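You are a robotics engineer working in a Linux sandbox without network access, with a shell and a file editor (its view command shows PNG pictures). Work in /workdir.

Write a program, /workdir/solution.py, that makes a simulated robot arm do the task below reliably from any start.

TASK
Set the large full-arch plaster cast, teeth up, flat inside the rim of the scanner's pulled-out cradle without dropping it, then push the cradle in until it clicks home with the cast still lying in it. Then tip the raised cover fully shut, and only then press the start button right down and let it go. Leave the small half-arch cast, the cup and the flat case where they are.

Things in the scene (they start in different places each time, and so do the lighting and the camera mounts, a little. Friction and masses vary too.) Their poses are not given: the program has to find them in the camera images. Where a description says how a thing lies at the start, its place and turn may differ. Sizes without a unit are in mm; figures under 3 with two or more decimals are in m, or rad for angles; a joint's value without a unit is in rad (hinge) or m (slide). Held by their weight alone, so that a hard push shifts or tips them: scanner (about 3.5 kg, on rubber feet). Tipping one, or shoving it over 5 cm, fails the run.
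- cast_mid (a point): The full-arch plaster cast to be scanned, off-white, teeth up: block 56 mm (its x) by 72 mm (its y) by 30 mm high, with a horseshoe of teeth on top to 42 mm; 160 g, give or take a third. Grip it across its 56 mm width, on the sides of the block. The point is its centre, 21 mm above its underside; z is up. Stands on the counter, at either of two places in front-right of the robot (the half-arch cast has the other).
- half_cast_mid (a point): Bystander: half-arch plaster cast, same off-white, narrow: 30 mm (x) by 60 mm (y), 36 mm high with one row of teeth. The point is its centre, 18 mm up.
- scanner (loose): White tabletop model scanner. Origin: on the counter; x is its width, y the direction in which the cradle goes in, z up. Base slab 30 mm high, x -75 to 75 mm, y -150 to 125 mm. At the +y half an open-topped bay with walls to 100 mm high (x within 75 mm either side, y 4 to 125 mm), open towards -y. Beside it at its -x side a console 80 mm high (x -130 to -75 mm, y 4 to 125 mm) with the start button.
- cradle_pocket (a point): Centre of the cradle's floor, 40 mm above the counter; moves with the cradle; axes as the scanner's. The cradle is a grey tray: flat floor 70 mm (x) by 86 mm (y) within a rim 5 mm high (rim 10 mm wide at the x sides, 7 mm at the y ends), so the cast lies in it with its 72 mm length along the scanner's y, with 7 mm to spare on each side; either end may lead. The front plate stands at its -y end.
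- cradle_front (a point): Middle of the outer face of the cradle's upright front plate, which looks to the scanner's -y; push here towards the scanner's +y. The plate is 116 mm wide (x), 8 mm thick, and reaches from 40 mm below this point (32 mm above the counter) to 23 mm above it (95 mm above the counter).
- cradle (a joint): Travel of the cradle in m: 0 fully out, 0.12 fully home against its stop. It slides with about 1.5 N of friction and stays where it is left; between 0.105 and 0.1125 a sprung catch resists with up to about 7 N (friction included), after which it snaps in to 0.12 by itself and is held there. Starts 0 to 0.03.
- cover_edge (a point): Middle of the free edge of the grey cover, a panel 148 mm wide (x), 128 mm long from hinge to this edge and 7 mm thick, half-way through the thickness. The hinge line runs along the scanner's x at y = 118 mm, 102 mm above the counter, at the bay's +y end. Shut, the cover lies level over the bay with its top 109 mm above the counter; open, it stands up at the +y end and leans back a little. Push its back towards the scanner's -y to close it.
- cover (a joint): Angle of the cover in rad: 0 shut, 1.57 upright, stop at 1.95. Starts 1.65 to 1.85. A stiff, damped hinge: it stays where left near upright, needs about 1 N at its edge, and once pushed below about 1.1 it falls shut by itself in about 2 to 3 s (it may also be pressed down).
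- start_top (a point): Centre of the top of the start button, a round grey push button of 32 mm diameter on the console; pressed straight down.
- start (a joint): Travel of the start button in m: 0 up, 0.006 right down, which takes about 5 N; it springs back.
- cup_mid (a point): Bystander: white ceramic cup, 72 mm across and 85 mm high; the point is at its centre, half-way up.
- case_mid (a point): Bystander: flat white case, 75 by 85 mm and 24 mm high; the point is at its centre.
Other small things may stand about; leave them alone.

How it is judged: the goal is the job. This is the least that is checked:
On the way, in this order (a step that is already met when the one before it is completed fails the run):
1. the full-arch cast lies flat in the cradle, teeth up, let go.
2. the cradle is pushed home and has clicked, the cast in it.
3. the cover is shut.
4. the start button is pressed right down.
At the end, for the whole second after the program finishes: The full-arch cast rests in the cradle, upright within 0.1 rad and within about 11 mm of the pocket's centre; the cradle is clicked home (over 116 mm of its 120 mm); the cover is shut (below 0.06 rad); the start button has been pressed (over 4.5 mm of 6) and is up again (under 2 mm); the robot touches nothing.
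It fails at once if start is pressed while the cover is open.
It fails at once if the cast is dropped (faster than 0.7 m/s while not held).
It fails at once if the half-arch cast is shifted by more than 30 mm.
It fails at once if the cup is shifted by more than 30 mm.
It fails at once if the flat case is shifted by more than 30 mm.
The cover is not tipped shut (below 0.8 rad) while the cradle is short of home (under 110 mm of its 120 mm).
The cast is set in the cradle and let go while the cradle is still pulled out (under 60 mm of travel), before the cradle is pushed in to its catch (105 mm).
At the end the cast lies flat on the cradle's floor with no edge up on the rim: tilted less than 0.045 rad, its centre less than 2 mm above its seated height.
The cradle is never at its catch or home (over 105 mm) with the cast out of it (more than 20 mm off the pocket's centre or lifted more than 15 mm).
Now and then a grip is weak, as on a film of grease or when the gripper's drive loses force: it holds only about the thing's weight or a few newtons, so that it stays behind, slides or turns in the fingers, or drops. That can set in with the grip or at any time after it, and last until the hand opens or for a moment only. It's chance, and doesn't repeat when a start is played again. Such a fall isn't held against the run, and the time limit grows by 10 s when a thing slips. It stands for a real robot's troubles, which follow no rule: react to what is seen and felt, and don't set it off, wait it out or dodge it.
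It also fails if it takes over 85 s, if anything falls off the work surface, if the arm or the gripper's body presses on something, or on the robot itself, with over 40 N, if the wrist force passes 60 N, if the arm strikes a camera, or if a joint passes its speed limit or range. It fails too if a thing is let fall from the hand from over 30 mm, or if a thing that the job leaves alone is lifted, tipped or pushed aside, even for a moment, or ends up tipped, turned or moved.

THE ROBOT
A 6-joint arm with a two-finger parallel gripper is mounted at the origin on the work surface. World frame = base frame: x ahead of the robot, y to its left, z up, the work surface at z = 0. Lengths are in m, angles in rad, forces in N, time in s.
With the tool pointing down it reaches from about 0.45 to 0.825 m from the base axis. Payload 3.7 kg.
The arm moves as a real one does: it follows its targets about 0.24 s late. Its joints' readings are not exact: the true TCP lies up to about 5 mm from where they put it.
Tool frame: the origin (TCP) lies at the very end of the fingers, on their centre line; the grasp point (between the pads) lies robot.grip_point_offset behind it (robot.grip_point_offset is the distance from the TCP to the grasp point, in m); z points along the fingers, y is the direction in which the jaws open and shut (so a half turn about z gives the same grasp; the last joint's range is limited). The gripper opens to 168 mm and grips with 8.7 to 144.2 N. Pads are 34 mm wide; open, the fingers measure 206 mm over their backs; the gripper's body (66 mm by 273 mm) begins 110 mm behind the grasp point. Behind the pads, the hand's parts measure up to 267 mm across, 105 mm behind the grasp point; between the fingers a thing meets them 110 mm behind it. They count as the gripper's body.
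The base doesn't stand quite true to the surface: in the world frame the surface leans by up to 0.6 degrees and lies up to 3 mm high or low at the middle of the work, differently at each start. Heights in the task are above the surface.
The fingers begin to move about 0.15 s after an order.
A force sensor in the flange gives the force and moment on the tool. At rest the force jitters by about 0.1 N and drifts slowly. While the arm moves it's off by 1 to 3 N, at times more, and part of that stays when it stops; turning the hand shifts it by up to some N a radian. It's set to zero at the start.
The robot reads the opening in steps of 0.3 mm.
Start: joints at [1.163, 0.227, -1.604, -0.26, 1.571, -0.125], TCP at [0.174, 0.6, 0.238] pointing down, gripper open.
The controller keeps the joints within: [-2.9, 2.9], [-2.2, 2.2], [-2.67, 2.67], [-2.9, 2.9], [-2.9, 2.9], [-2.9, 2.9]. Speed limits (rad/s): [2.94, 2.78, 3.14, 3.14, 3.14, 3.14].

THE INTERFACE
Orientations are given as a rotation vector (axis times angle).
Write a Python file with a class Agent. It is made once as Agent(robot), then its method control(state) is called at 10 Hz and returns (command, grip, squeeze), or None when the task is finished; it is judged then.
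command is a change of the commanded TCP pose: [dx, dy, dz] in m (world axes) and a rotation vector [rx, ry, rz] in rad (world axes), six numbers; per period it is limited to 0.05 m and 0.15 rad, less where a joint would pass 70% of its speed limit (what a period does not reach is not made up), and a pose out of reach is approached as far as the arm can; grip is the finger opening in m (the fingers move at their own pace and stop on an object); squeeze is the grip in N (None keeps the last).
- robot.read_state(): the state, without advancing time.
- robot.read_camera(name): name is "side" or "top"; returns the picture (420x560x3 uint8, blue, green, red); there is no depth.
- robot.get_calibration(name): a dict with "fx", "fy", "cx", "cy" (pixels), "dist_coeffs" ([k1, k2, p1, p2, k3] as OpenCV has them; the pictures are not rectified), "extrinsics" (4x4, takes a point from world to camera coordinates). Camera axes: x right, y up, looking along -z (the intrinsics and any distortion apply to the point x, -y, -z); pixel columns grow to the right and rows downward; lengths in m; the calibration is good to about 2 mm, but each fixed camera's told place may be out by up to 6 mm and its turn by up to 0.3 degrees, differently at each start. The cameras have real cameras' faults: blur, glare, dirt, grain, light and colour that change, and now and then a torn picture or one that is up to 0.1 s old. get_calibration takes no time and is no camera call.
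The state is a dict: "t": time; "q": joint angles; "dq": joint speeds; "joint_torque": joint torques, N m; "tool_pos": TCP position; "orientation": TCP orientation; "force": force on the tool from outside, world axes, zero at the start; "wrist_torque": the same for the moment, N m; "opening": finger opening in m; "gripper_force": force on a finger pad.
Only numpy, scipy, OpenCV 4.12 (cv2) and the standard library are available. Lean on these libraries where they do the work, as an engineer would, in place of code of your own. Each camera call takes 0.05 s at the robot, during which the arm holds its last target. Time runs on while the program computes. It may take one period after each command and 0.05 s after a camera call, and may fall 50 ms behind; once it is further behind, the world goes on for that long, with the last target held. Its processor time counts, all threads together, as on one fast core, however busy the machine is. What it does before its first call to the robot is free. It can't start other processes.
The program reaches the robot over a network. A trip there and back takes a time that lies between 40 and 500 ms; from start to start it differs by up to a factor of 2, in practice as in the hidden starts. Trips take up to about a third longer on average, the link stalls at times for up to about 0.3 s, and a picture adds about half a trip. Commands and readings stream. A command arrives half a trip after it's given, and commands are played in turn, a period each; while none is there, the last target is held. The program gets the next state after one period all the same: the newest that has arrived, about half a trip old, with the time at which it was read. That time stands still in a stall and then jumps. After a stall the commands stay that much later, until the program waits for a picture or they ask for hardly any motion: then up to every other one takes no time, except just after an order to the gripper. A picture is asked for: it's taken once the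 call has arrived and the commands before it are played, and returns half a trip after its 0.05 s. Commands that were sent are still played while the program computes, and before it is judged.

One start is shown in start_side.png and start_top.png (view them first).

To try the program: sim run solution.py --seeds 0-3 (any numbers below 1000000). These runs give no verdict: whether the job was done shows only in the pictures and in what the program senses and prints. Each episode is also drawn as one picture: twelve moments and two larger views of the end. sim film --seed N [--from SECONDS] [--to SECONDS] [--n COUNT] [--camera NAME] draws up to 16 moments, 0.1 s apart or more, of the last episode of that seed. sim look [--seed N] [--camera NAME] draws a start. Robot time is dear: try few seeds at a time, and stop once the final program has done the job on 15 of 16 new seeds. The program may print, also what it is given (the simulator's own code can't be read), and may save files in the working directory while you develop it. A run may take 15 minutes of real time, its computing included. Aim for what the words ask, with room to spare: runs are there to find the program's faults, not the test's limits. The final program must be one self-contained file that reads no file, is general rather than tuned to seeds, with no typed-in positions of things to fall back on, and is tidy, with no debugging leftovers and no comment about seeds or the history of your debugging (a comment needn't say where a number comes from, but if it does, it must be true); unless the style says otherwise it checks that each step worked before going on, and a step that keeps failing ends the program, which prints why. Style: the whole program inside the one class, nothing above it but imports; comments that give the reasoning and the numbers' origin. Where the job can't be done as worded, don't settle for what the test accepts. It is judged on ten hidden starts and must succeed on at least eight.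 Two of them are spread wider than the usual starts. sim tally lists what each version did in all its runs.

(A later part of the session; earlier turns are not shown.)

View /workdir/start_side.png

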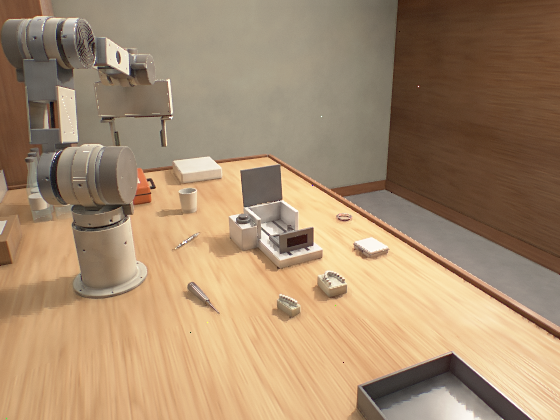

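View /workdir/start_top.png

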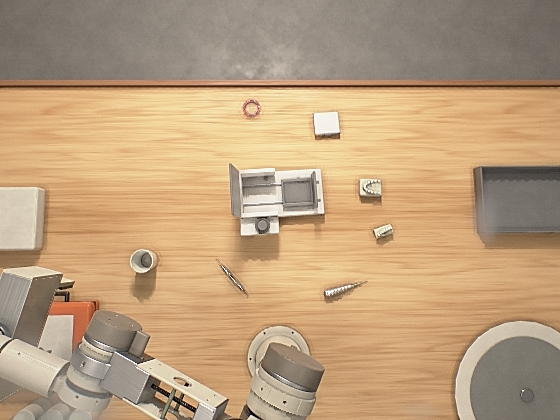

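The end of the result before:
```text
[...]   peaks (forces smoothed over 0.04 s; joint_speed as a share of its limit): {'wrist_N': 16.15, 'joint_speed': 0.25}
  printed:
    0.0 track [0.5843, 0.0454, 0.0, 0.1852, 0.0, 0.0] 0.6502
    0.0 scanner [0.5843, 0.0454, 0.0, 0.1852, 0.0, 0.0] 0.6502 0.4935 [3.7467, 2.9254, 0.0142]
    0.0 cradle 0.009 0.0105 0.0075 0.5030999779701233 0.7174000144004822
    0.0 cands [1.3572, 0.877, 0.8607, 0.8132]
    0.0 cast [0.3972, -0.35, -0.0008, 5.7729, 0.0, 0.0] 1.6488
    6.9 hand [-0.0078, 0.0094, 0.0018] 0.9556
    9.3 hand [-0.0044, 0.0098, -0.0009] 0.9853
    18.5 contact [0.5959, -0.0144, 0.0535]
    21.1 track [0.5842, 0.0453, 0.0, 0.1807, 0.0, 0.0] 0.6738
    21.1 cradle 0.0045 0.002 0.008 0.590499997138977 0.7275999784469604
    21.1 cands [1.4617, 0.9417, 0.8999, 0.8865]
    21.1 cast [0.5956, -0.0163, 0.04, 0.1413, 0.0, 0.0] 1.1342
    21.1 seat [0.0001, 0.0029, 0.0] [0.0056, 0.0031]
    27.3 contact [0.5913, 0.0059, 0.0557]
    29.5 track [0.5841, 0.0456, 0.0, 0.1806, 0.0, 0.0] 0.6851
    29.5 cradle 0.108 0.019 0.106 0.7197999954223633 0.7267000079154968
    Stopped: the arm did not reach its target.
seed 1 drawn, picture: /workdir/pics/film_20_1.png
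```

View /workdir/pics/film_20_1.png

```bash
cd /workdir; cat > lg.py <<'E'
import pickle,sys,numpy as np
from scipy.spatial.transform import Rotation as R
np.set_printoptions(suppress=True,linewidth=200)
d=pickle.load(open(f'runs/r{sys.argv[1]}.pkl','rb'));t0,t1=map(float,sys.argv[2:4]);k=int(sys.argv[4]) if len(sys.argv)>4 else 1
for tag,st,tg,op,off,sc in d['log'][::k]:
    if t0<=st['t']<=t1:
        r=R.from_euler('z',-sc[3]);print('%.2f'%st['t'],tag[-26:].ljust(26),(1e3*r.apply(st['tool_pos']+off-sc[:3])).round(1),(1e3*r.apply(tg-st['tool_pos'])).round(1),r.apply(st['force']).round(1),'%.0f %.1f %.1f'%(op*1e3,st['opening']*1e3,st['gripper_force']),r.apply(st['wrist_torque']).round(2))
E
python3 lg.py 1 11 28; python3 lg.py 1 31 36 2
```

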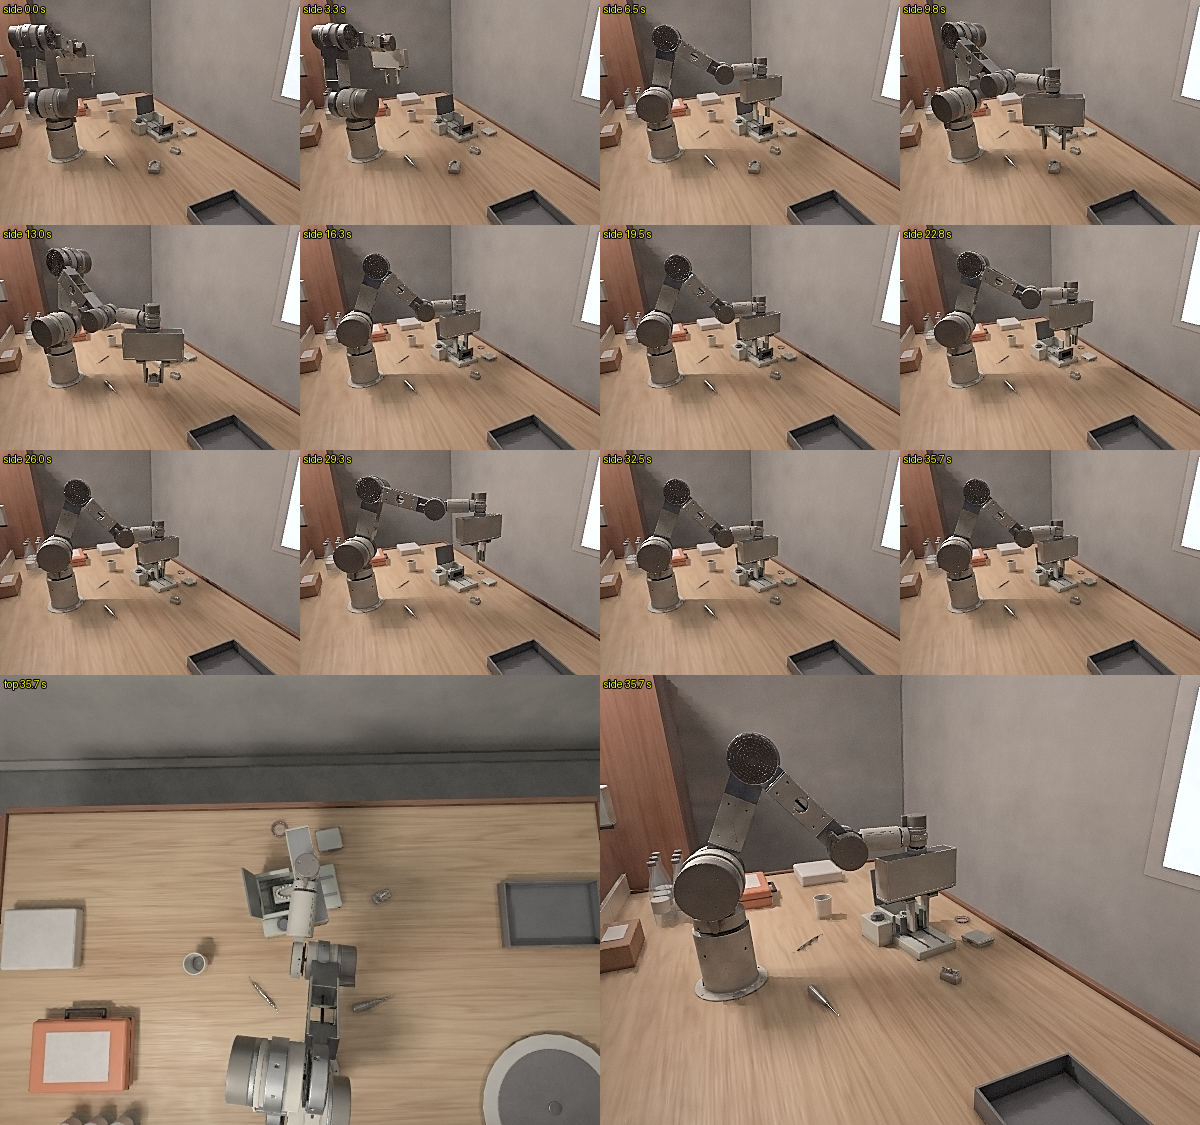

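```text
11.09 load_cast/pick/move        [-256.5 -354.    31.6] [ -0.2  -0.2 -20.4] [-2.9  6.8  0.2] 72 72.0 0.0 [-0.01  0.01 -0.12]
11.19 load_cast/pick/settle      [-256.7 -353.9   24.6] [ -0.   -0.3 -13.4] [-2.4  7.3  0.6] 72 72.0 0.0 [-0.01  0.01 -0.11]
11.29 load_cast/pick/settle      [-256.8 -353.8   18.8] [ 0.1 -0.5 -7.6] [-2.1  6.7 -0.2] 72 72.0 0.0 [-0.01  0.   -0.12]
11.39 load_cast/pick/settle      [-256.8 -353.7   14.9] [ 0.1 -0.5 -3.6] [-1.6  7.  -0.3] 72 72.0 0.0 [-0.02  0.01 -0.12]
11.49 load_cast/pick/settle      [-256.7 -353.8   13. ] [ 0.  -0.4 -1.8] [-2.   6.7 -0.1] 72 72.0 0.0 [-0.01  0.01 -0.12]
11.59 cast/pick/set_fingers/wait [-256.5 -354.2   12.7] [-0.2 -0.  -1.5] [-2.2  6.8  0.2] 0 72.0 0.0 [-0.01  0.01 -0.11]
11.69 cast/pick/set_fingers/wait [-256.4 -354.4   12.6] [-0.3  0.2 -1.4] [-2.2  6.9  0.1] 0 72.0 0.0 [-0.    0.01 -0.11]
11.79 cast/pick/set_fingers/wait [-256.4 -354.4   12.4] [-0.3  0.1 -1.2] [-2.2  6.8 -0.1] 0 72.0 0.0 [-0.01  0.01 -0.11]
11.89 cast/pick/set_fingers/wait [-256.5 -354.2   12.1] [-0.2  0.  -0.9] [-2.   6.6  0. ] 0 67.8 0.0 [-0.01  0.01 -0.11]
11.99 cast/pick/set_fingers/wait [-256.4 -354.2   12. ] [-0.3 -0.  -0.8] [-2.7  6.7  3.4] 0 56.5 34.5 [ 0.16  0.23 -0.09]
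12.09 cast/pick/set_fingers/wait [-256.4 -354.2   12. ] [-0.3 -0.  -0.8] [-3.4  8.   4.1] 0 56.5 34.5 [ 0.39  0.35 -0.1 ]
12.19 cast/pick/set_fingers/wait [-256.4 -354.2   12. ] [-0.3 -0.  -0.8] [-4.   8.8  6. ] 0 56.5 34.5 [ 0.57  0.45 -0.1 ]
12.29 load_cast/place/move       [-256.4 -354.2   12. ] [-0.3  0.   5.8] [-3.9  9.   6.4] 0 56.5 34.5 [ 0.64  0.47 -0.11]
12.39 load_cast/place/move       [-256.4 -354.2   12. ] [-0.2  0.  22.8] [-3.9  8.9  6.1] 0 56.5 34.5 [ 0.65  0.49 -0.11]
12.49 load_cast/place/move       [-256.4 -354.2   12. ] [-0.2 -0.  45.9] [-3.5  8.3  4.9] 0 56.5 34.5 [ 0.41  0.34 -0.11]
12.59 load_cast/place/move       [-257.2 -352.9   12.4] [ 0.6 -1.4 70.9] [-1.7  7.5 -3.1] 0 56.5 34.5 [-0.04 -0.01 -0.11]
12.69 load_cast/place/move       [-258.2 -351.    18.3] [ 1.7 -3.2 88.2] [-2.9  7.7 -4.5] 0 56.5 34.5 [ 0.05  0.02 -0.12]
12.79 load_cast/place/move       [-257.9 -351.5   33.3] [ 1.5 -2.7 90.1] [-2.6  6.7 -3.6] 0 56.5 34.5 [-0.02 -0.   -0.12]
12.89 load_cast/place/move       [-257.2 -352.9   54.5] [ 0.7 -1.3 75.5] [-1.3  6.7 -3.1] 0 56.5 34.5 [-0.02 -0.01 -0.11]
12.99 load_cast/place/swing      [-259.9 -353.9   80.9] [ 4.3  2.2 51.8] [-1.9  5.8 -1.7] 0 56.5 34.5 [-0.02 -0.01 -0.11]
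13.09 load_cast/place/swing      [-259.3 -354.8  103.1] [15.6  9.8 29.5] [-1.8  8.3 -1.2] 0 56.5 34.5 [ 0.    0.   -0.12]
13.19 load_cast/place/swing      [-259.1 -355.3  119.7] [33.5 21.1 12.7] [-3.   7.2  0. ] 0 56.5 34.5 [-0.02  0.04 -0.12]
13.29 load_cast/place/swing      [-258.1 -354.5  128.4] [55.4 35.3  3.8] [-3.1  6.7 -0.5] 0 56.5 34.5 [-0.08  0.16 -0.11]
13.39 load_cast/place/swing      [-253.2 -350.8  130.7] [76.6 51.   1.3] [-4.5  6.7 -2.3] 0 56.5 34.5 [-0.11  0.25 -0.13]
13.49 load_cast/place/swing      [-242.  -343.8  131.3] [93.1 67.4  0.4] [-5.3  5.6 -1.8] 0 56.5 34.5 [-0.13  0.22 -0.12]
13.59 load_cast/place/swing      [-225.  -333.4  131.6] [104.   84.   -0.1] [-4.4  4.8 -2.5] 0 56.5 34.5 [-0.14  0.15 -0.12]
13.69 load_cast/place/swing      [-203.7 -319.2  131.6] [109.4  99.4  -0.4] [-3.4  5.3 -2.9] 0 56.5 34.5 [-0.14  0.12 -0.12]
13.79 load_cast/place/swing      [-179.1 -300.9  131.4] [109.2 112.5  -0.4] [-2.9  5.3 -2.1] 0 56.5 34.5 [-0.14  0.07 -0.12]
13.89 load_cast/place/swing      [-152.6 -278.7  131.1] [103.8 121.6  -0.4] [-3.8  4.4 -2.4] 0 56.5 34.5 [-0.13  0.04 -0.12]
13.99 load_cast/place/swing      [-125.5 -252.9  130.8] [ 94.3 125.7  -0.3] [-2.3  5.2 -1.9] 0 56.5 34.5 [-0.1  -0.03 -0.1 ]
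14.09 load_cast/place/swing      [ -99.3 -224.4  130.5] [ 81.7 123.4  -0.2] [-2.6  6.2 -1.8] 0 56.5 34.5 [-0.05 -0.07 -0.11]
14.19 load_cast/place/swing      [ -75.1 -194.1  130.1] [ 67.3 114.2  -0. ] [-1.7  5.2  0.2] 0 56.5 34.5 [-0.01 -0.09 -0.11]
14.29 load_cast/place/swing      [ -53.9 -163.4  129.8] [51.9 97.4  0.3] [-2.9  7.  -0.9] 0 56.5 34.5 [ 0.04 -0.12 -0.1 ]
14.39 load_cast/place/swing      [ -36.1 -134.   129.5] [36.1 73.   0.5] [-3.3  6.3 -1. ] 0 56.5 34.5 [ 0.1  -0.12 -0.1 ]
14.49 load_cast/place/settle     [ -22.2 -107.8  129.1] [22.2 46.8  0.9] [-3.   8.2 -2.3] 0 56.5 34.5 [ 0.17 -0.14 -0.1 ]
14.59 load_cast/place/settle     [-12.1 -86.4 128.9] [12.1 25.4  1.1] [-3.2  8.1 -2.5] 0 56.5 34.5 [ 0.23 -0.13 -0.09]
14.69 load_cast/place/settle     [ -5.8 -72.  128.8] [ 5.8 11.   1.2] [-3.3  7.2 -2.3] 0 56.5 34.5 [ 0.27 -0.11 -0.09]
14.79 load_cast/place/settle     [ -2.6 -65.4 129.3] [2.6 4.4 0.7] [-3.6  6.2 -2.1] 0 56.5 34.5 [ 0.16 -0.06 -0.09]
14.88 load_cast/place/move       [ -1.3 -63.5 130.1] [ 1.3  2.5 -3.7] [-4.1  6.2 -2. ] 0 56.5 34.5 [ 0.06 -0.02 -0.1 ]
14.99 load_cast/place/move       [ -0.6 -62.9 130.5] [  0.6   1.9 -13.6] [-4.5  5.6 -1.9] 0 56.5 34.5 [-0.    0.01 -0.1 ]
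15.09 load_cast/place/move       [ -0.4 -62.3 130.5] [  0.4   1.3 -26.5] [-4.6  4.9 -1.3] 0 56.5 34.5 [-0.   -0.01 -0.1 ]
15.18 load_cast/place/move       [  0.2 -61.9 130. ] [ -0.2   0.9 -40. ] [-4.8  5.3 -1.6] 0 56.5 34.5 [ 0.01  0.03 -0.1 ]
15.29 load_cast/place/move       [  1.3 -61.8 126.4] [ -1.3   0.8 -49.3] [-4.6  6.  -0.5] 0 56.5 34.5 [-0.   -0.01 -0.1 ]
15.39 load_cast/place/move       [  1.  -61.5 117.4] [ -1.    0.5 -49.7] [-4.2  5.6 -0.7] 0 56.5 34.5 [ 0.01  0.02 -0.09]
15.49 load_cast/place/move       [  0.5 -61.1 105.1] [ -0.5   0.1 -41.1] [-4.3  5.5 -1.6] 0 56.5 34.5 [ 0.01  0.02 -0.09]
15.59 load_cast/place/settle     [  0.1 -61.   92. ] [ -0.1  -0.  -28. ] [-4.9  5.7 -2.2] 0 56.5 34.5 [ 0.   0.  -0.1]
15.69 load_cast/place/settle     [ -0.4 -60.8  79.9] [  0.4  -0.2 -15.9] [-4.2  5.8 -3. ] 0 56.5 34.5 [-0.01 -0.01 -0.09]
15.79 load_cast/place/settle     [ -0.9 -60.6  70.7] [ 0.9 -0.4 -6.7] [-4.3  5.7 -3.4] 0 56.5 34.5 [-0.01  0.01 -0.1 ]
15.89 load_cast/place/settle     [ -0.7 -60.7  66.6] [ 0.7 -0.3 -2.6] [-4.9  5.8 -3.2] 0 56.5 34.5 [ 0.    0.02 -0.11]
15.99 load_cast/place/settle     [  0.1 -60.9  66. ] [-0.1 -0.1 -2. ] [-4.8  5.4 -1.9] 0 56.5 34.5 [-0.    0.01 -0.1 ]
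16.09 load_cast/place/settle     [  0.6 -61.   66.1] [-0.6  0.  -2.1] [-5.1  5.3 -1.5] 0 56.5 34.5 [-0.    0.02 -0.11]
16.19 load_cast/place/settle     [  0.6 -61.   65.8] [-0.6  0.  -1.8] [-4.8  5.4 -1.5] 0 56.5 34.5 [-0.01  0.02 -0.11]
16.29 load_cast/place/creep      [  0.4 -60.9  65.2] [-0.4 -0.1 -1.8] [-4.6  5.9 -1.5] 0 56.5 34.5 [-0.    0.02 -0.1 ]
16.39 load_cast/place/creep      [  0.3 -60.9  64.9] [-0.3 -0.1 -2.1] [-4.8  5.7 -1.8] 0 56.5 34.5 [-0.    0.02 -0.1 ]
16.49 load_cast/place/creep      [  0.2 -60.9  64.7] [-0.2 -0.1 -2.5] [-4.9  5.7 -1.4] 0 56.5 34.5 [ 0.    0.01 -0.11]
16.59 load_cast/place/creep      [  0.2 -60.9  64.5] [-0.2 -0.1 -2.9] [-4.7  5.7 -1.5] 0 56.5 34.5 [ 0.    0.01 -0.1 ]
16.69 load_cast/place/creep      [  0.2 -60.9  64. ] [-0.2 -0.1 -3. ] [-4.7  5.5 -1.1] 0 56.5 34.5 [-0.01  0.02 -0.1 ]
16.79 load_cast/place/creep      [  0.1 -60.8  63.4] [-0.1 -0.2 -3. ] [-4.8  5.6 -1.6] 0 56.5 34.5 [-0.01  0.02 -0.09]
16.89 load_cast/place/creep      [  0.1 -60.8  62.8] [-0.1 -0.2 -3. ] [-4.3  5.7 -1.7] 0 56.5 34.5 [-0.    0.02 -0.1 ]
16.99 load_cast/place/creep      [  0.1 -60.8  62.2] [-0.1 -0.2 -3. ] [-4.8  5.6 -1.6] 0 56.5 34.5 [ 0.    0.02 -0.1 ]
17.09 load_cast/place/creep      [  0.1 -60.8  61.6] [-0.1 -0.2 -3. ] [-4.6  5.5 -1.7] 0 56.5 34.5 [-0.01  0.02 -0.1 ]
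17.19 load_cast/place/creep      [  0.1 -60.8  61. ] [-0.1 -0.2 -3. ] [-4.4  6.4 -1.8] 0 56.5 34.5 [-0.01  0.02 -0.09]
17.29 load_cast/place/creep      [  0.1 -60.8  60.4] [-0.1 -0.2 -3. ] [-4.5  5.7 -1.6] 0 56.5 34.5 [-0.01  0.01 -0.1 ]
17.39 load_cast/place/creep      [  0.1 -60.8  59.8] [-0.1 -0.2 -3. ] [-4.1  5.5 -2. ] 0 56.5 34.5 [-0.    0.01 -0.09]
17.49 load_cast/place/creep      [  0.1 -60.8  59.2] [-0.1 -0.2 -3. ] [-4.   5.6 -1.6] 0 56.5 34.5 [-0.    0.02 -0.1 ]
17.59 load_cast/place/creep      [  0.1 -60.8  58.6] [-0.1 -0.2 -3. ] [-4.1  5.9 -1.6] 0 56.5 34.5 [ 0.01  0.02 -0.1 ]
17.69 load_cast/place/creep      [  0.1 -60.8  58. ] [-0.1 -0.2 -3. ] [-4.1  6.1 -2.1] 0 56.5 34.5 [ 0.01  0.01 -0.1 ]
17.79 load_cast/place/creep      [  0.1 -60.8  57.4] [-0.1 -0.2 -3. ] [-4.1  6.3 -1.7] 0 56.5 34.5 [ 0.    0.01 -0.1 ]
17.89 load_cast/place/creep      [  0.1 -60.8  56.8] [-0.1 -0.2 -3. ] [-4.2  6.3 -1.3] 0 56.5 34.5 [ 0.    0.02 -0.1 ]
17.99 load_cast/place/creep      [  0.1 -60.8  56.2] [-0.1 -0.2 -3. ] [-4.5  6.1 -1.7] 0 56.5 34.5 [-0.    0.02 -0.1 ]
18.09 load_cast/place/creep      [  0.1 -60.8  55.6] [-0.1 -0.2 -3. ] [-4.3  5.6 -1.5] 0 56.5 34.5 [ 0.    0.02 -0.1 ]
18.19 load_cast/place/creep      [  0.1 -60.8  55. ] [-0.1 -0.2 -3. ] [-4.3  5.4 -1.2] 0 56.5 34.5 [-0.    0.02 -0.09]
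18.29 load_cast/place/creep      [  0.1 -60.8  54.4] [-0.1 -0.2 -3. ] [-4.3  5.3 -1.7] 0 56.5 34.5 [-0.    0.02 -0.1 ]
18.39 load_cast/place/creep      [  0.1 -60.8  53.8] [-0.1 -0.2 -3. ] [-4.2  5.4 -1.6] 0 56.5 34.5 [-0.01  0.02 -0.09]
18.49 load_cast/place/creep      [  0.4 -60.9  53.5] [-0.4 -0.1  0. ] [-6.7  6.1  4.5] 0 56.5 34.5 [ 0.24  0.43 -0.07]
18.59 ast/place/set_fingers/wait [  0.8 -61.1  53.5] [-0.8  0.1  0.1] [-8.3  7.2 10. ] 72 56.5 34.5 [ 0.49  1.05 -0.11]
18.69 ast/place/set_fingers/wait [  1.2 -61.2  53.4] [-1.2  0.2  0.1] [-10.1   7.   15.7] 72 56.5 34.5 [ 0.45  1.88 -0.12]
18.79 ast/place/set_fingers/wait [  1.1 -61.3  53.4] [-1.1  0.3  0.1] [-8.5  6.3 12. ] 72 56.5 34.5 [ 0.28  1.29 -0.13]
18.89 ast/place/set_fingers/wait [  0.6 -61.   53.3] [-0.6  0.   0.3] [-4.5  5.4  0.8] 72 60.8 0.0 [ 0.    0.02 -0.1 ]
18.99 ast/place/set_fingers/wait [  0.1 -60.9  53.2] [-0.1 -0.1  0.4] [-4.1  5.2  0.3] 72 70.2 0.0 [-0.01  0.01 -0.09]
19.09 ast/place/set_fingers/wait [  0.  -60.8  53.5] [-0.  -0.2  0.1] [-4.2  4.8  0.2] 72 71.7 0.0 [-0.01  0.   -0.09]
19.19 ast/place/set_fingers/wait [  0.  -60.8  53.7] [-0.  -0.2 -0.2] [-4.2  5.2  0.3] 72 72.0 0.0 [-0.02  0.01 -0.1 ]
19.29 _cast/stand_back/rise/move [  0.  -60.8  53.9] [-0.  -0.2  5.3] [-4.1  5.2  0.1] 72 72.0 0.0 [-0.01  0.01 -0.08]
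19.39 _cast/stand_back/rise/move [  0.  -60.8  53.9] [-0.  -0.2 19.5] [-4.   5.1  0. ] 72 72.0 0.0 [-0.    0.01 -0.08]
19.49 _cast/stand_back/rise/move [ -0.1 -60.8  53.9] [ 0.1 -0.2 37.9] [-3.8  4.9  0.3] 72 72.0 0.0 [-0.02 -0.01 -0.09]
19.59 _cast/stand_back/rise/move [ -1.1 -60.4  54.8] [ 1.1 -0.6 55.4] [-4.6  5.2 -1.4] 72 72.0 0.0 [-0.    0.02 -0.1 ]
19.69 _cast/stand_back/rise/move [ -1.6 -60.2  60.7] [ 1.6 -0.8 63.6] [-5.5  5.3 -1.8] 72 72.0 0.0 [ 0.01  0.03 -0.1 ]
19.79 _cast/stand_back/rise/move [ -0.8 -60.5  73.7] [ 0.8 -0.5 56.3] [-3.6  4.7 -1.1] 72 72.0 0.0 [-0.01 -0.   -0.09]
19.89 load_cast/stand_back/swing [  0.1 -60.9  90.4] [ 0.8 -5.6 42.7] [-4.   6.6 -0.1] 72 72.0 0.0 [ 0.    0.01 -0.1 ]
19.99 load_cast/stand_back/swing [  1.  -61.2 107.3] [  2.3 -20.4  34.1] [-4.7  5.3  0.3] 72 72.0 0.0 [ 0.    0.01 -0.1 ]
20.09 load_cast/stand_back/swing [  1.6 -61.4 120.8] [  4.4 -42.7  33. ] [-4.4  6.2  0.3] 72 72.0 0.0 [ 0.02  0.02 -0.09]
20.19 load_cast/stand_back/swing [  1.8 -62.6 128.6] [  6.4 -69.4  40.1] [-4.7  7.5  0.9] 72 72.0 0.0 [ 0.17  0.04 -0.1 ]
20.29 load_cast/stand_back/swing [  2.  -68.9 133.6] [  7.1 -93.8  51.4] [-4.5  8.3 -1.4] 72 72.0 0.0 [ 0.23  0.05 -0.11]
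20.39 load_cast/stand_back/swing [  3.7 -82.9 141.7] [   4.6 -111.2   59.5] [-4.3  7.1 -0.8] 72 72.0 0.0 [ 0.19  0.02 -0.1 ]
20.49 load_cast/stand_back/swing [   6.3 -103.5  153.7] [  -0.1 -119.7   62.6] [-4.2  7.3 -1.3] 72 72.0 0.0 [ 0.15 -0.   -0.1 ]
20.59 load_cast/stand_back/swing [   8.6 -129.1  167.7] [  -5.2 -118.3   60.8] [-4.7  5.9 -0.4] 72 72.0 0.0 [ 0.08 -0.02 -0.1 ]
20.69 load_cast/stand_back/swing [   9.7 -158.   183. ] [  -8.7 -105.9   53.9] [-4.2  6.   0.6] 72 72.0 0.0 [ 0.01 -0.03 -0.1 ]
20.79 load_cast/stand_back/swing [   9.3 -187.8  198.4] [ -9.3 -82.2  41.6] [-4.1  6.2  1. ] 72 72.0 0.0 [-0.06 -0.03 -0.1 ]
20.89 oad_cast/stand_back/settle [   7.5 -215.9  212.7] [ -7.5 -54.1  27.3] [-5.   3.1  0.4] 72 72.0 0.0 [-0.13 -0.01 -0.09]
20.99 oad_cast/stand_back/settle [   4.9 -239.5  224.5] [ -4.9 -30.5  15.5] [-4.1  4.4  0.2] 72 72.0 0.0 [-0.2   0.02 -0.1 ]
21.09 push_cradle_home/swing     [   3.6 -255.9  232.5] [-2.  -9.8  3.7] [-4.4  3.6  0.7] 30 72.0 0.0 [-0.23  0.04 -0.09]
21.88 push_cradle_home/swing     [   1.4 -269.5  240.5] [  1.   14.9 -14.4] [-4.1  6.2  0.1] 30 72.0 0.0 [-0.01  0.02 -0.1 ]
21.98 push_cradle_home/swing     [   1.4 -269.5  240.5] [  1.7  30.8 -29. ] [-4.4  6.2  0.1] 30 72.0 0.0 [-0.01  0.02 -0.1 ]
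22.08 push_cradle_home/swing     [   1.6 -268.9  239.1] [  1.9  49.  -45. ] [-4.   4.5  1.3] 30 66.6 0.0 [-0.16  0.02 -0.09]
22.18 push_cradle_home/swing     [   1.7 -263.7  233.3] [  1.5  63.2 -57.4] [-4.4  4.7  1. ] 30 52.6 0.0 [-0.16  0.03 -0.1 ]
22.28 push_cradle_home/swing     [   2.5 -253.6  224.2] [ -0.   71.4 -65.7] [-4.2  4.2  1.8] 30 37.1 0.0 [-0.13  0.02 -0.09]
22.38 push_cradle_home/swing     [   3.4 -239.5  211.6] [ -2.1  72.7 -67.7] [-4.2  4.4  1.1] 30 31.0 0.0 [-0.09 -0.   -0.09]
22.48 push_cradle_home/swing     [   4.  -222.5  196. ] [ -3.6  66.1 -62.2] [-4.4  4.5  1.1] 30 30.1 0.0 [-0.04  0.01 -0.1 ]
22.58 push_cradle_home/swing     [   3.9 -204.3  179.1] [ -3.9  51.8 -49.1] [-3.   6.1  0.9] 30 30.1 0.0 [ 0.01 -0.   -0.1 ]
22.68 push_cradle_home/move      [   3.2 -186.7  162.8] [ -3.2  34.2 -38.4] [-3.7  5.2  0.1] 30 30.1 0.0 [ 0.07  0.   -0.09]
22.78 push_cradle_home/move      [   2.2 -171.8  149.5] [ -2.2  19.3 -39. ] [-4.2  6.6 -0. ] 30 30.1 0.0 [ 0.11  0.   -0.09]
22.88 push_cradle_home/move      [   1.2 -161.2  139.7] [ -1.2   8.7 -47.2] [-4.2  7.3 -0.5] 30 30.1 0.0 [ 0.14  0.03 -0.09]
22.98 push_cradle_home/move      [   1.1 -156.2  133.2] [ -1.1   3.7 -58.7] [-4.4  6.1  1. ] 30 30.1 0.0 [ 0.1   0.03 -0.1 ]
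23.07 push_cradle_home/move      [   1.6 -154.8  126.2] [ -1.6   2.3 -65.6] [-4.2  6.6  1.7] 30 30.1 0.0 [ 0.03  0.02 -0.09]
23.18 push_cradle_home/move      [   1.5 -154.2  112.5] [ -1.5   1.7 -57.5] [-3.8  6.   1.3] 30 30.1 0.0 [ 0.01  0.03 -0.1 ]
23.28 push_cradle_home/move      [   1.2 -153.8   96.2] [ -1.2   1.9 -41.2] [-4.5  6.3  1.2] 30 30.1 0.0 [-0.01  0.01 -0.09]
23.38 push_cradle_home/move      [   0.5 -153.3   79.5] [ -0.5   3.4 -24.5] [-4.   5.9 -0.1] 30 30.1 0.0 [-0.01  0.01 -0.1 ]
23.48 push_cradle_home/move      [  -0.5 -152.7   66.1] [  0.5   6.  -11.1] [-4.7  5.3 -1.3] 30 30.1 0.0 [-0.03  0.02 -0.1 ]
23.58 push_cradle_home/move      [  -0.8 -152.2   59.1] [ 0.8  9.6 -4.1] [-4.8  6.  -0.9] 30 30.1 0.0 [-0.03  0.03 -0.1 ]
23.68 push_cradle_home/move      [   0.  -151.4   57.6] [-0.  13.9 -2.6] [-4.1  5.5 -0.4] 30 30.1 0.0 [-0.04  0.   -0.09]
23.78 push_cradle_home/move      [   0.6 -149.6   57.4] [-0.6 17.9 -2.4] [-3.9  5.1  0.5] 30 30.1 0.0 [-0.04 -0.   -0.09]
23.88 push_cradle_home/move      [   0.4 -146.4   56.3] [-0.4 21.  -1.3] [-4.3  5.6 -0.3] 30 30.1 0.0 [-0.03  0.02 -0.09]
23.98 push_cradle_home/move      [   0.3 -142.3   55.8] [-0.3 23.8 -0.8] [-4.1  6.2  0.1] 30 30.1 0.0 [-0.02  0.01 -0.1 ]
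24.08 push_cradle_home/move      [   0.3 -137.5   55.7] [-0.3 26.2 -0.7] [-2.8  4.  -1.3] 30 30.1 3.0 [-0.78 -0.35 -0.29]
24.18 push_cradle_home/move      [   0.2 -132.4   55.8] [-0.2 28.4 -0.8] [-3.1  3.5 -0.2] 30 30.1 0.9 [-0.49 -0.26 -0.16]
24.28 push_cradle_home/move      [   0.3 -126.2   55.8] [-0.3 29.7 -0.8] [-2.9  3.1 -0.3] 30 30.1 0.9 [-0.48 -0.24 -0.17]
24.38 push_cradle_home/move      [   0.3 -119.5   55.8] [-0.3 30.4 -0.8] [-3.3  3.7 -0.5] 30 30.1 0.9 [-0.46 -0.23 -0.16]
24.48 push_cradle_home/move      [   0.3 -112.4   55.8] [-0.3 30.5 -0.8] [-2.4  3.6  0.2] 30 30.1 0.9 [-0.45 -0.25 -0.16]
24.58 push_cradle_home/move      [   0.3 -105.2   55.8] [-0.3 30.1 -0.8] [-2.9  3.6  0.3] 30 30.1 0.9 [-0.44 -0.27 -0.17]
24.68 push_cradle_home/move      [  0.3 -97.8  55.7] [-0.3 29.1 -0.7] [-2.9  3.9  1.3] 30 30.1 0.9 [-0.44 -0.31 -0.16]
24.78 push_cradle_home/move      [  0.3 -90.5  55.7] [-0.3 27.6 -0.7] [-2.9  4.1  0.8] 30 30.1 0.9 [-0.43 -0.34 -0.17]
24.88 push_cradle_home/move      [  0.3 -83.3  55.7] [-0.3 25.4 -0.7] [-2.8  3.3  1.7] 30 30.1 0.9 [-0.43 -0.31 -0.16]
24.98 push_cradle_home/move      [  0.3 -76.5  55.6] [-0.3 22.7 -0.6] [-3.   3.2  1.3] 30 30.1 0.9 [-0.41 -0.29 -0.16]
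25.08 push_cradle_home/move      [  0.2 -70.1  55.6] [-0.2 19.4 -0.6] [-2.3  4.2  1.9] 30 30.1 0.9 [-0.39 -0.32 -0.16]
25.18 push_cradle_home/move      [  0.2 -64.3  55.6] [-0.2 15.6 -0.6] [-2.9  4.   1.6] 30 30.1 0.9 [-0.4  -0.31 -0.17]
25.28 push_cradle_home/move      [  0.2 -59.2  55.5] [-0.2 11.2 -0.5] [-2.5  4.   1.3] 30 30.1 0.8 [-0.37 -0.3  -0.16]
25.38 push_cradle_home/settle    [  0.1 -55.1  55.5] [-0.1  7.1 -0.5] [-3.4  4.   0.8] 30 30.1 0.8 [-0.34 -0.33 -0.16]
25.48 push_cradle_home/settle    [  0.1 -51.8  55.5] [-0.1  3.8 -0.5] [-3.   4.1  0.6] 30 30.1 0.8 [-0.33 -0.34 -0.17]
25.58 push_cradle_home/settle    [  0.1 -49.7  55.5] [-0.1  1.7 -0.5] [-2.7  4.4  0.7] 30 30.1 0.7 [-0.32 -0.34 -0.15]
25.68 push_cradle_home/creep     [  0.1 -48.8  55.5] [-0.1  1.6 -0.5] [-2.7  4.   0.5] 30 30.1 0.8 [-0.34 -0.33 -0.15]
25.78 push_cradle_home/creep     [  0.1 -48.3  55.5] [-0.1  1.9 -0.5] [-2.5  4.1  1. ] 30 30.1 0.7 [-0.35 -0.34 -0.15]
25.88 push_cradle_home/creep     [  0.1 -48.1  55.5] [-0.1  2.5 -0.5] [-2.5  4.   0.6] 30 30.1 0.8 [-0.37 -0.36 -0.16]
25.98 push_cradle_home/creep     [  0.1 -47.8  55.5] [-0.1  3.  -0.5] [-2.3  3.8  0.7] 30 30.1 0.8 [-0.38 -0.36 -0.16]
26.08 push_cradle_home/creep     [  0.1 -47.1  55.5] [-0.1  3.1 -0.5] [-2.5  3.4  0.5] 30 30.1 0.8 [-0.38 -0.36 -0.16]
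26.18 push_cradle_home/creep     [  0.1 -46.3  55.5] [-0.1  3.1 -0.5] [-2.9  4.   0.1] 30 30.1 0.8 [-0.36 -0.35 -0.17]
26.28 push_cradle_home/creep     [  0.1 -45.5  55.5] [-0.1  3.1 -0.5] [-2.8  3.7  0.2] 30 30.1 0.8 [-0.37 -0.34 -0.16]
26.38 push_cradle_home/creep     [  0.1 -44.7  55.5] [-0.1  3.1 -0.5] [-3.   3.9  0.3] 30 30.1 0.8 [-0.37 -0.33 -0.15]
26.48 push_cradle_home/creep     [  0.1 -43.9  55.5] [-0.1  3.1 -0.5] [-2.9  3.7  0.1] 30 30.1 0.8 [-0.37 -0.32 -0.16]
26.58 push_cradle_home/creep     [  0.1 -43.1  55.5] [-0.1  3.1 -0.5] [-2.8  3.6 -0. ] 30 30.1 0.8 [-0.37 -0.32 -0.17]
26.68 push_cradle_home/creep     [  0.1 -42.3  55.5] [-0.1  3.1 -0.5] [-2.9  3.7  0.5] 30 30.1 0.8 [-0.38 -0.31 -0.16]
26.78 push_cradle_home/creep     [  0.1 -41.5  55.5] [-0.1  3.1 -0.5] [-3.   3.7  0.3] 30 30.1 0.8 [-0.4  -0.3  -0.16]
26.88 push_cradle_home/creep     [  0.1 -41.2  55.5] [-0.1  3.6 -0.5] [-2.5  0.7 -0.6] 30 30.1 2.3 [-1.15 -0.44 -0.26]
26.98 push_cradle_home/creep     [  0.  -41.   55.6] [-0.   4.2 -0.6] [-0.9 -2.1 -2.5] 30 30.1 3.7 [-1.85 -0.79 -0.36]
27.08 push_cradle_home/creep     [ -0.  -40.7  55.6] [ 0.   4.4 -0.6] [ 0.1 -4.1 -3.3] 30 30.1 4.6 [-2.28 -0.96 -0.42]
27.18 push_cradle_home/creep     [ -0.1 -40.3  55.7] [ 0.1  4.4 -0.7] [ 0.8 -4.5 -4. ] 30 30.1 4.6 [-2.35 -1.19 -0.44]
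27.28 push_cradle_home/creep     [ -0.1 -40.   55.7] [ 0.1  0.  -0.7] [ 1.7 -7.5 -5.5] 30 30.1 6.3 [-3.12 -1.37 -0.54]
27.38 push_cradle_home/move      [ -0.1 -39.4  55.7] [ 0.1 -5.6 -0.7] [ 1.7 -6.3 -5. ] 30 30.1 6.0 [-2.99 -1.3  -0.53]
27.48 push_cradle_home/move      [ -0.2 -39.2  55.8] [  0.2 -10.8  -0.8] [ 2.2 -7.5 -6. ] 30 30.1 6.5 [-3.23 -1.43 -0.56]
27.58 _home/stand_back/rise/move [ -0.2 -39.2  55.8] [  0.2 -10.8   4.8] [ 1.4 -2.7 -5.4] 30 30.1 4.2 [-2.1  -1.29 -0.43]
27.68 _home/stand_back/rise/move [ -0.1 -39.8  55.7] [  0.1 -10.2  18.7] [-4.5  5.9  0.4] 30 30.1 0.0 [ 0.09  0.01 -0.1 ]
27.78 _home/stand_back/rise/move [ -0.1 -43.   55.8] [ 0.1 -7.  36.7] [-4.6  6.1  0.1] 30 30.1 0.0 [-0.   0.  -0.1]
27.88 _home/stand_back/rise/move [ -0.7 -46.5  56.5] [ 0.7 -3.5 54.1] [-3.8  5.5 -1.4] 30 30.1 0.0 [-0.06 -0.02 -0.1 ]
27.98 _home/stand_back/rise/move [ -1.5 -48.   61.6] [ 1.5 -2.  62.9] [-4.3  5.3 -2.6] 30 30.1 0.0 [-0.02  0.03 -0.09]
31.05 push_cradle_home/move      [  4.4 -73.9 143.6] [ -4.4  24.9 -33. ] [-4.5  7.7 -1. ] 30 30.1 0.0 [ 0.18  0.02 -0.1 ]
31.25 push_cradle_home/move      [  1.8 -53.8 132.3] [ -1.8   4.8 -57.9] [-4.3  6.6  1.1] 30 30.1 0.0 [ 0.12  0.04 -0.09]
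31.45 push_cradle_home/move      [  1.9 -51.2 112.7] [ -1.9   2.2 -57.7] [-5.   5.4  1.3] 30 30.1 0.0 [ 0.01  0.02 -0.08]
31.65 push_cradle_home/move      [  0.6 -50.3  79.6] [ -0.6  10.2 -24.6] [-4.2  5.8 -0.6] 30 30.1 0.0 [-0.   0.  -0.1]
31.85 push_cradle_home/settle    [ -0.9 -48.5  59.2] [ 0.9 11.5 -4.2] [-4.9  5.4 -0.5] 30 30.1 0.0 [-0.08  0.03 -0.1 ]
32.05 push_cradle_home/settle    [  0.7 -41.5  57.4] [-0.7  4.5 -2.4] [-4.3  5.8  0.2] 30 30.1 0.0 [ 0.03  0.01 -0.1 ]
32.25 push_cradle_home/settle    [  0.7 -39.8  57.3] [-0.7  2.8 -2.3] [-5.5 -3.6  2.3] 30 30.1 4.4 [-2.1   0.12 -0.34]
32.45 push_cradle_home/settle    [  0.7 -39.7  57.3] [-0.7  2.7 -2.3] [-5.6 -4.2  2.8] 30 30.1 4.8 [-2.27  0.16 -0.35]
32.65 push_cradle_home/settle    [  0.7 -39.7  57.3] [-0.7  2.7 -2.3] [-5.7 -4.4  3.1] 30 30.1 4.9 [-2.31  0.17 -0.37]
32.85 push_cradle_home/settle    [  0.7 -39.7  57.3] [-0.7  2.7 -2.3] [-5.8 -4.4  3.1] 30 30.1 4.9 [-2.31  0.17 -0.37]
33.05 push_cradle_home/settle    [  0.7 -39.7  57.3] [-0.7  2.7 -2.3] [-5.6 -4.5  3.3] 30 30.1 4.9 [-2.32  0.18 -0.37]
33.25 push_cradle_home/settle    [  0.7 -39.7  57.3] [-0.7  2.7 -2.3] [-5.8 -4.4  3.1] 30 30.1 4.9 [-2.32  0.17 -0.36]
33.45 push_cradle_home/settle    [  0.7 -39.7  57.3] [-0.7  2.7 -2.3] [-5.4 -4.4  3.1] 30 30.1 4.9 [-2.32  0.17 -0.36]
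33.65 push_cradle_home/settle    [  0.7 -39.7  57.3] [-0.7  2.7 -2.3] [-5.9 -4.2  3.3] 30 30.1 4.9 [-2.32  0.17 -0.36]
33.85 push_cradle_home/settle    [  0.7 -39.7  57.3] [-0.7  2.7 -2.3] [-5.4 -4.6  3.1] 30 30.1 4.9 [-2.32  0.17 -0.36]
34.05 push_cradle_home/settle    [  0.7 -39.7  57.3] [-0.7  2.7 -2.3] [-5.8 -4.6  3.1] 30 30.1 4.9 [-2.31  0.18 -0.36]
34.24 push_cradle_home/settle    [  0.7 -39.7  57.3] [-0.7  2.7 -2.3] [-5.9 -4.4  3.3] 30 30.1 4.9 [-2.32  0.18 -0.37]
```

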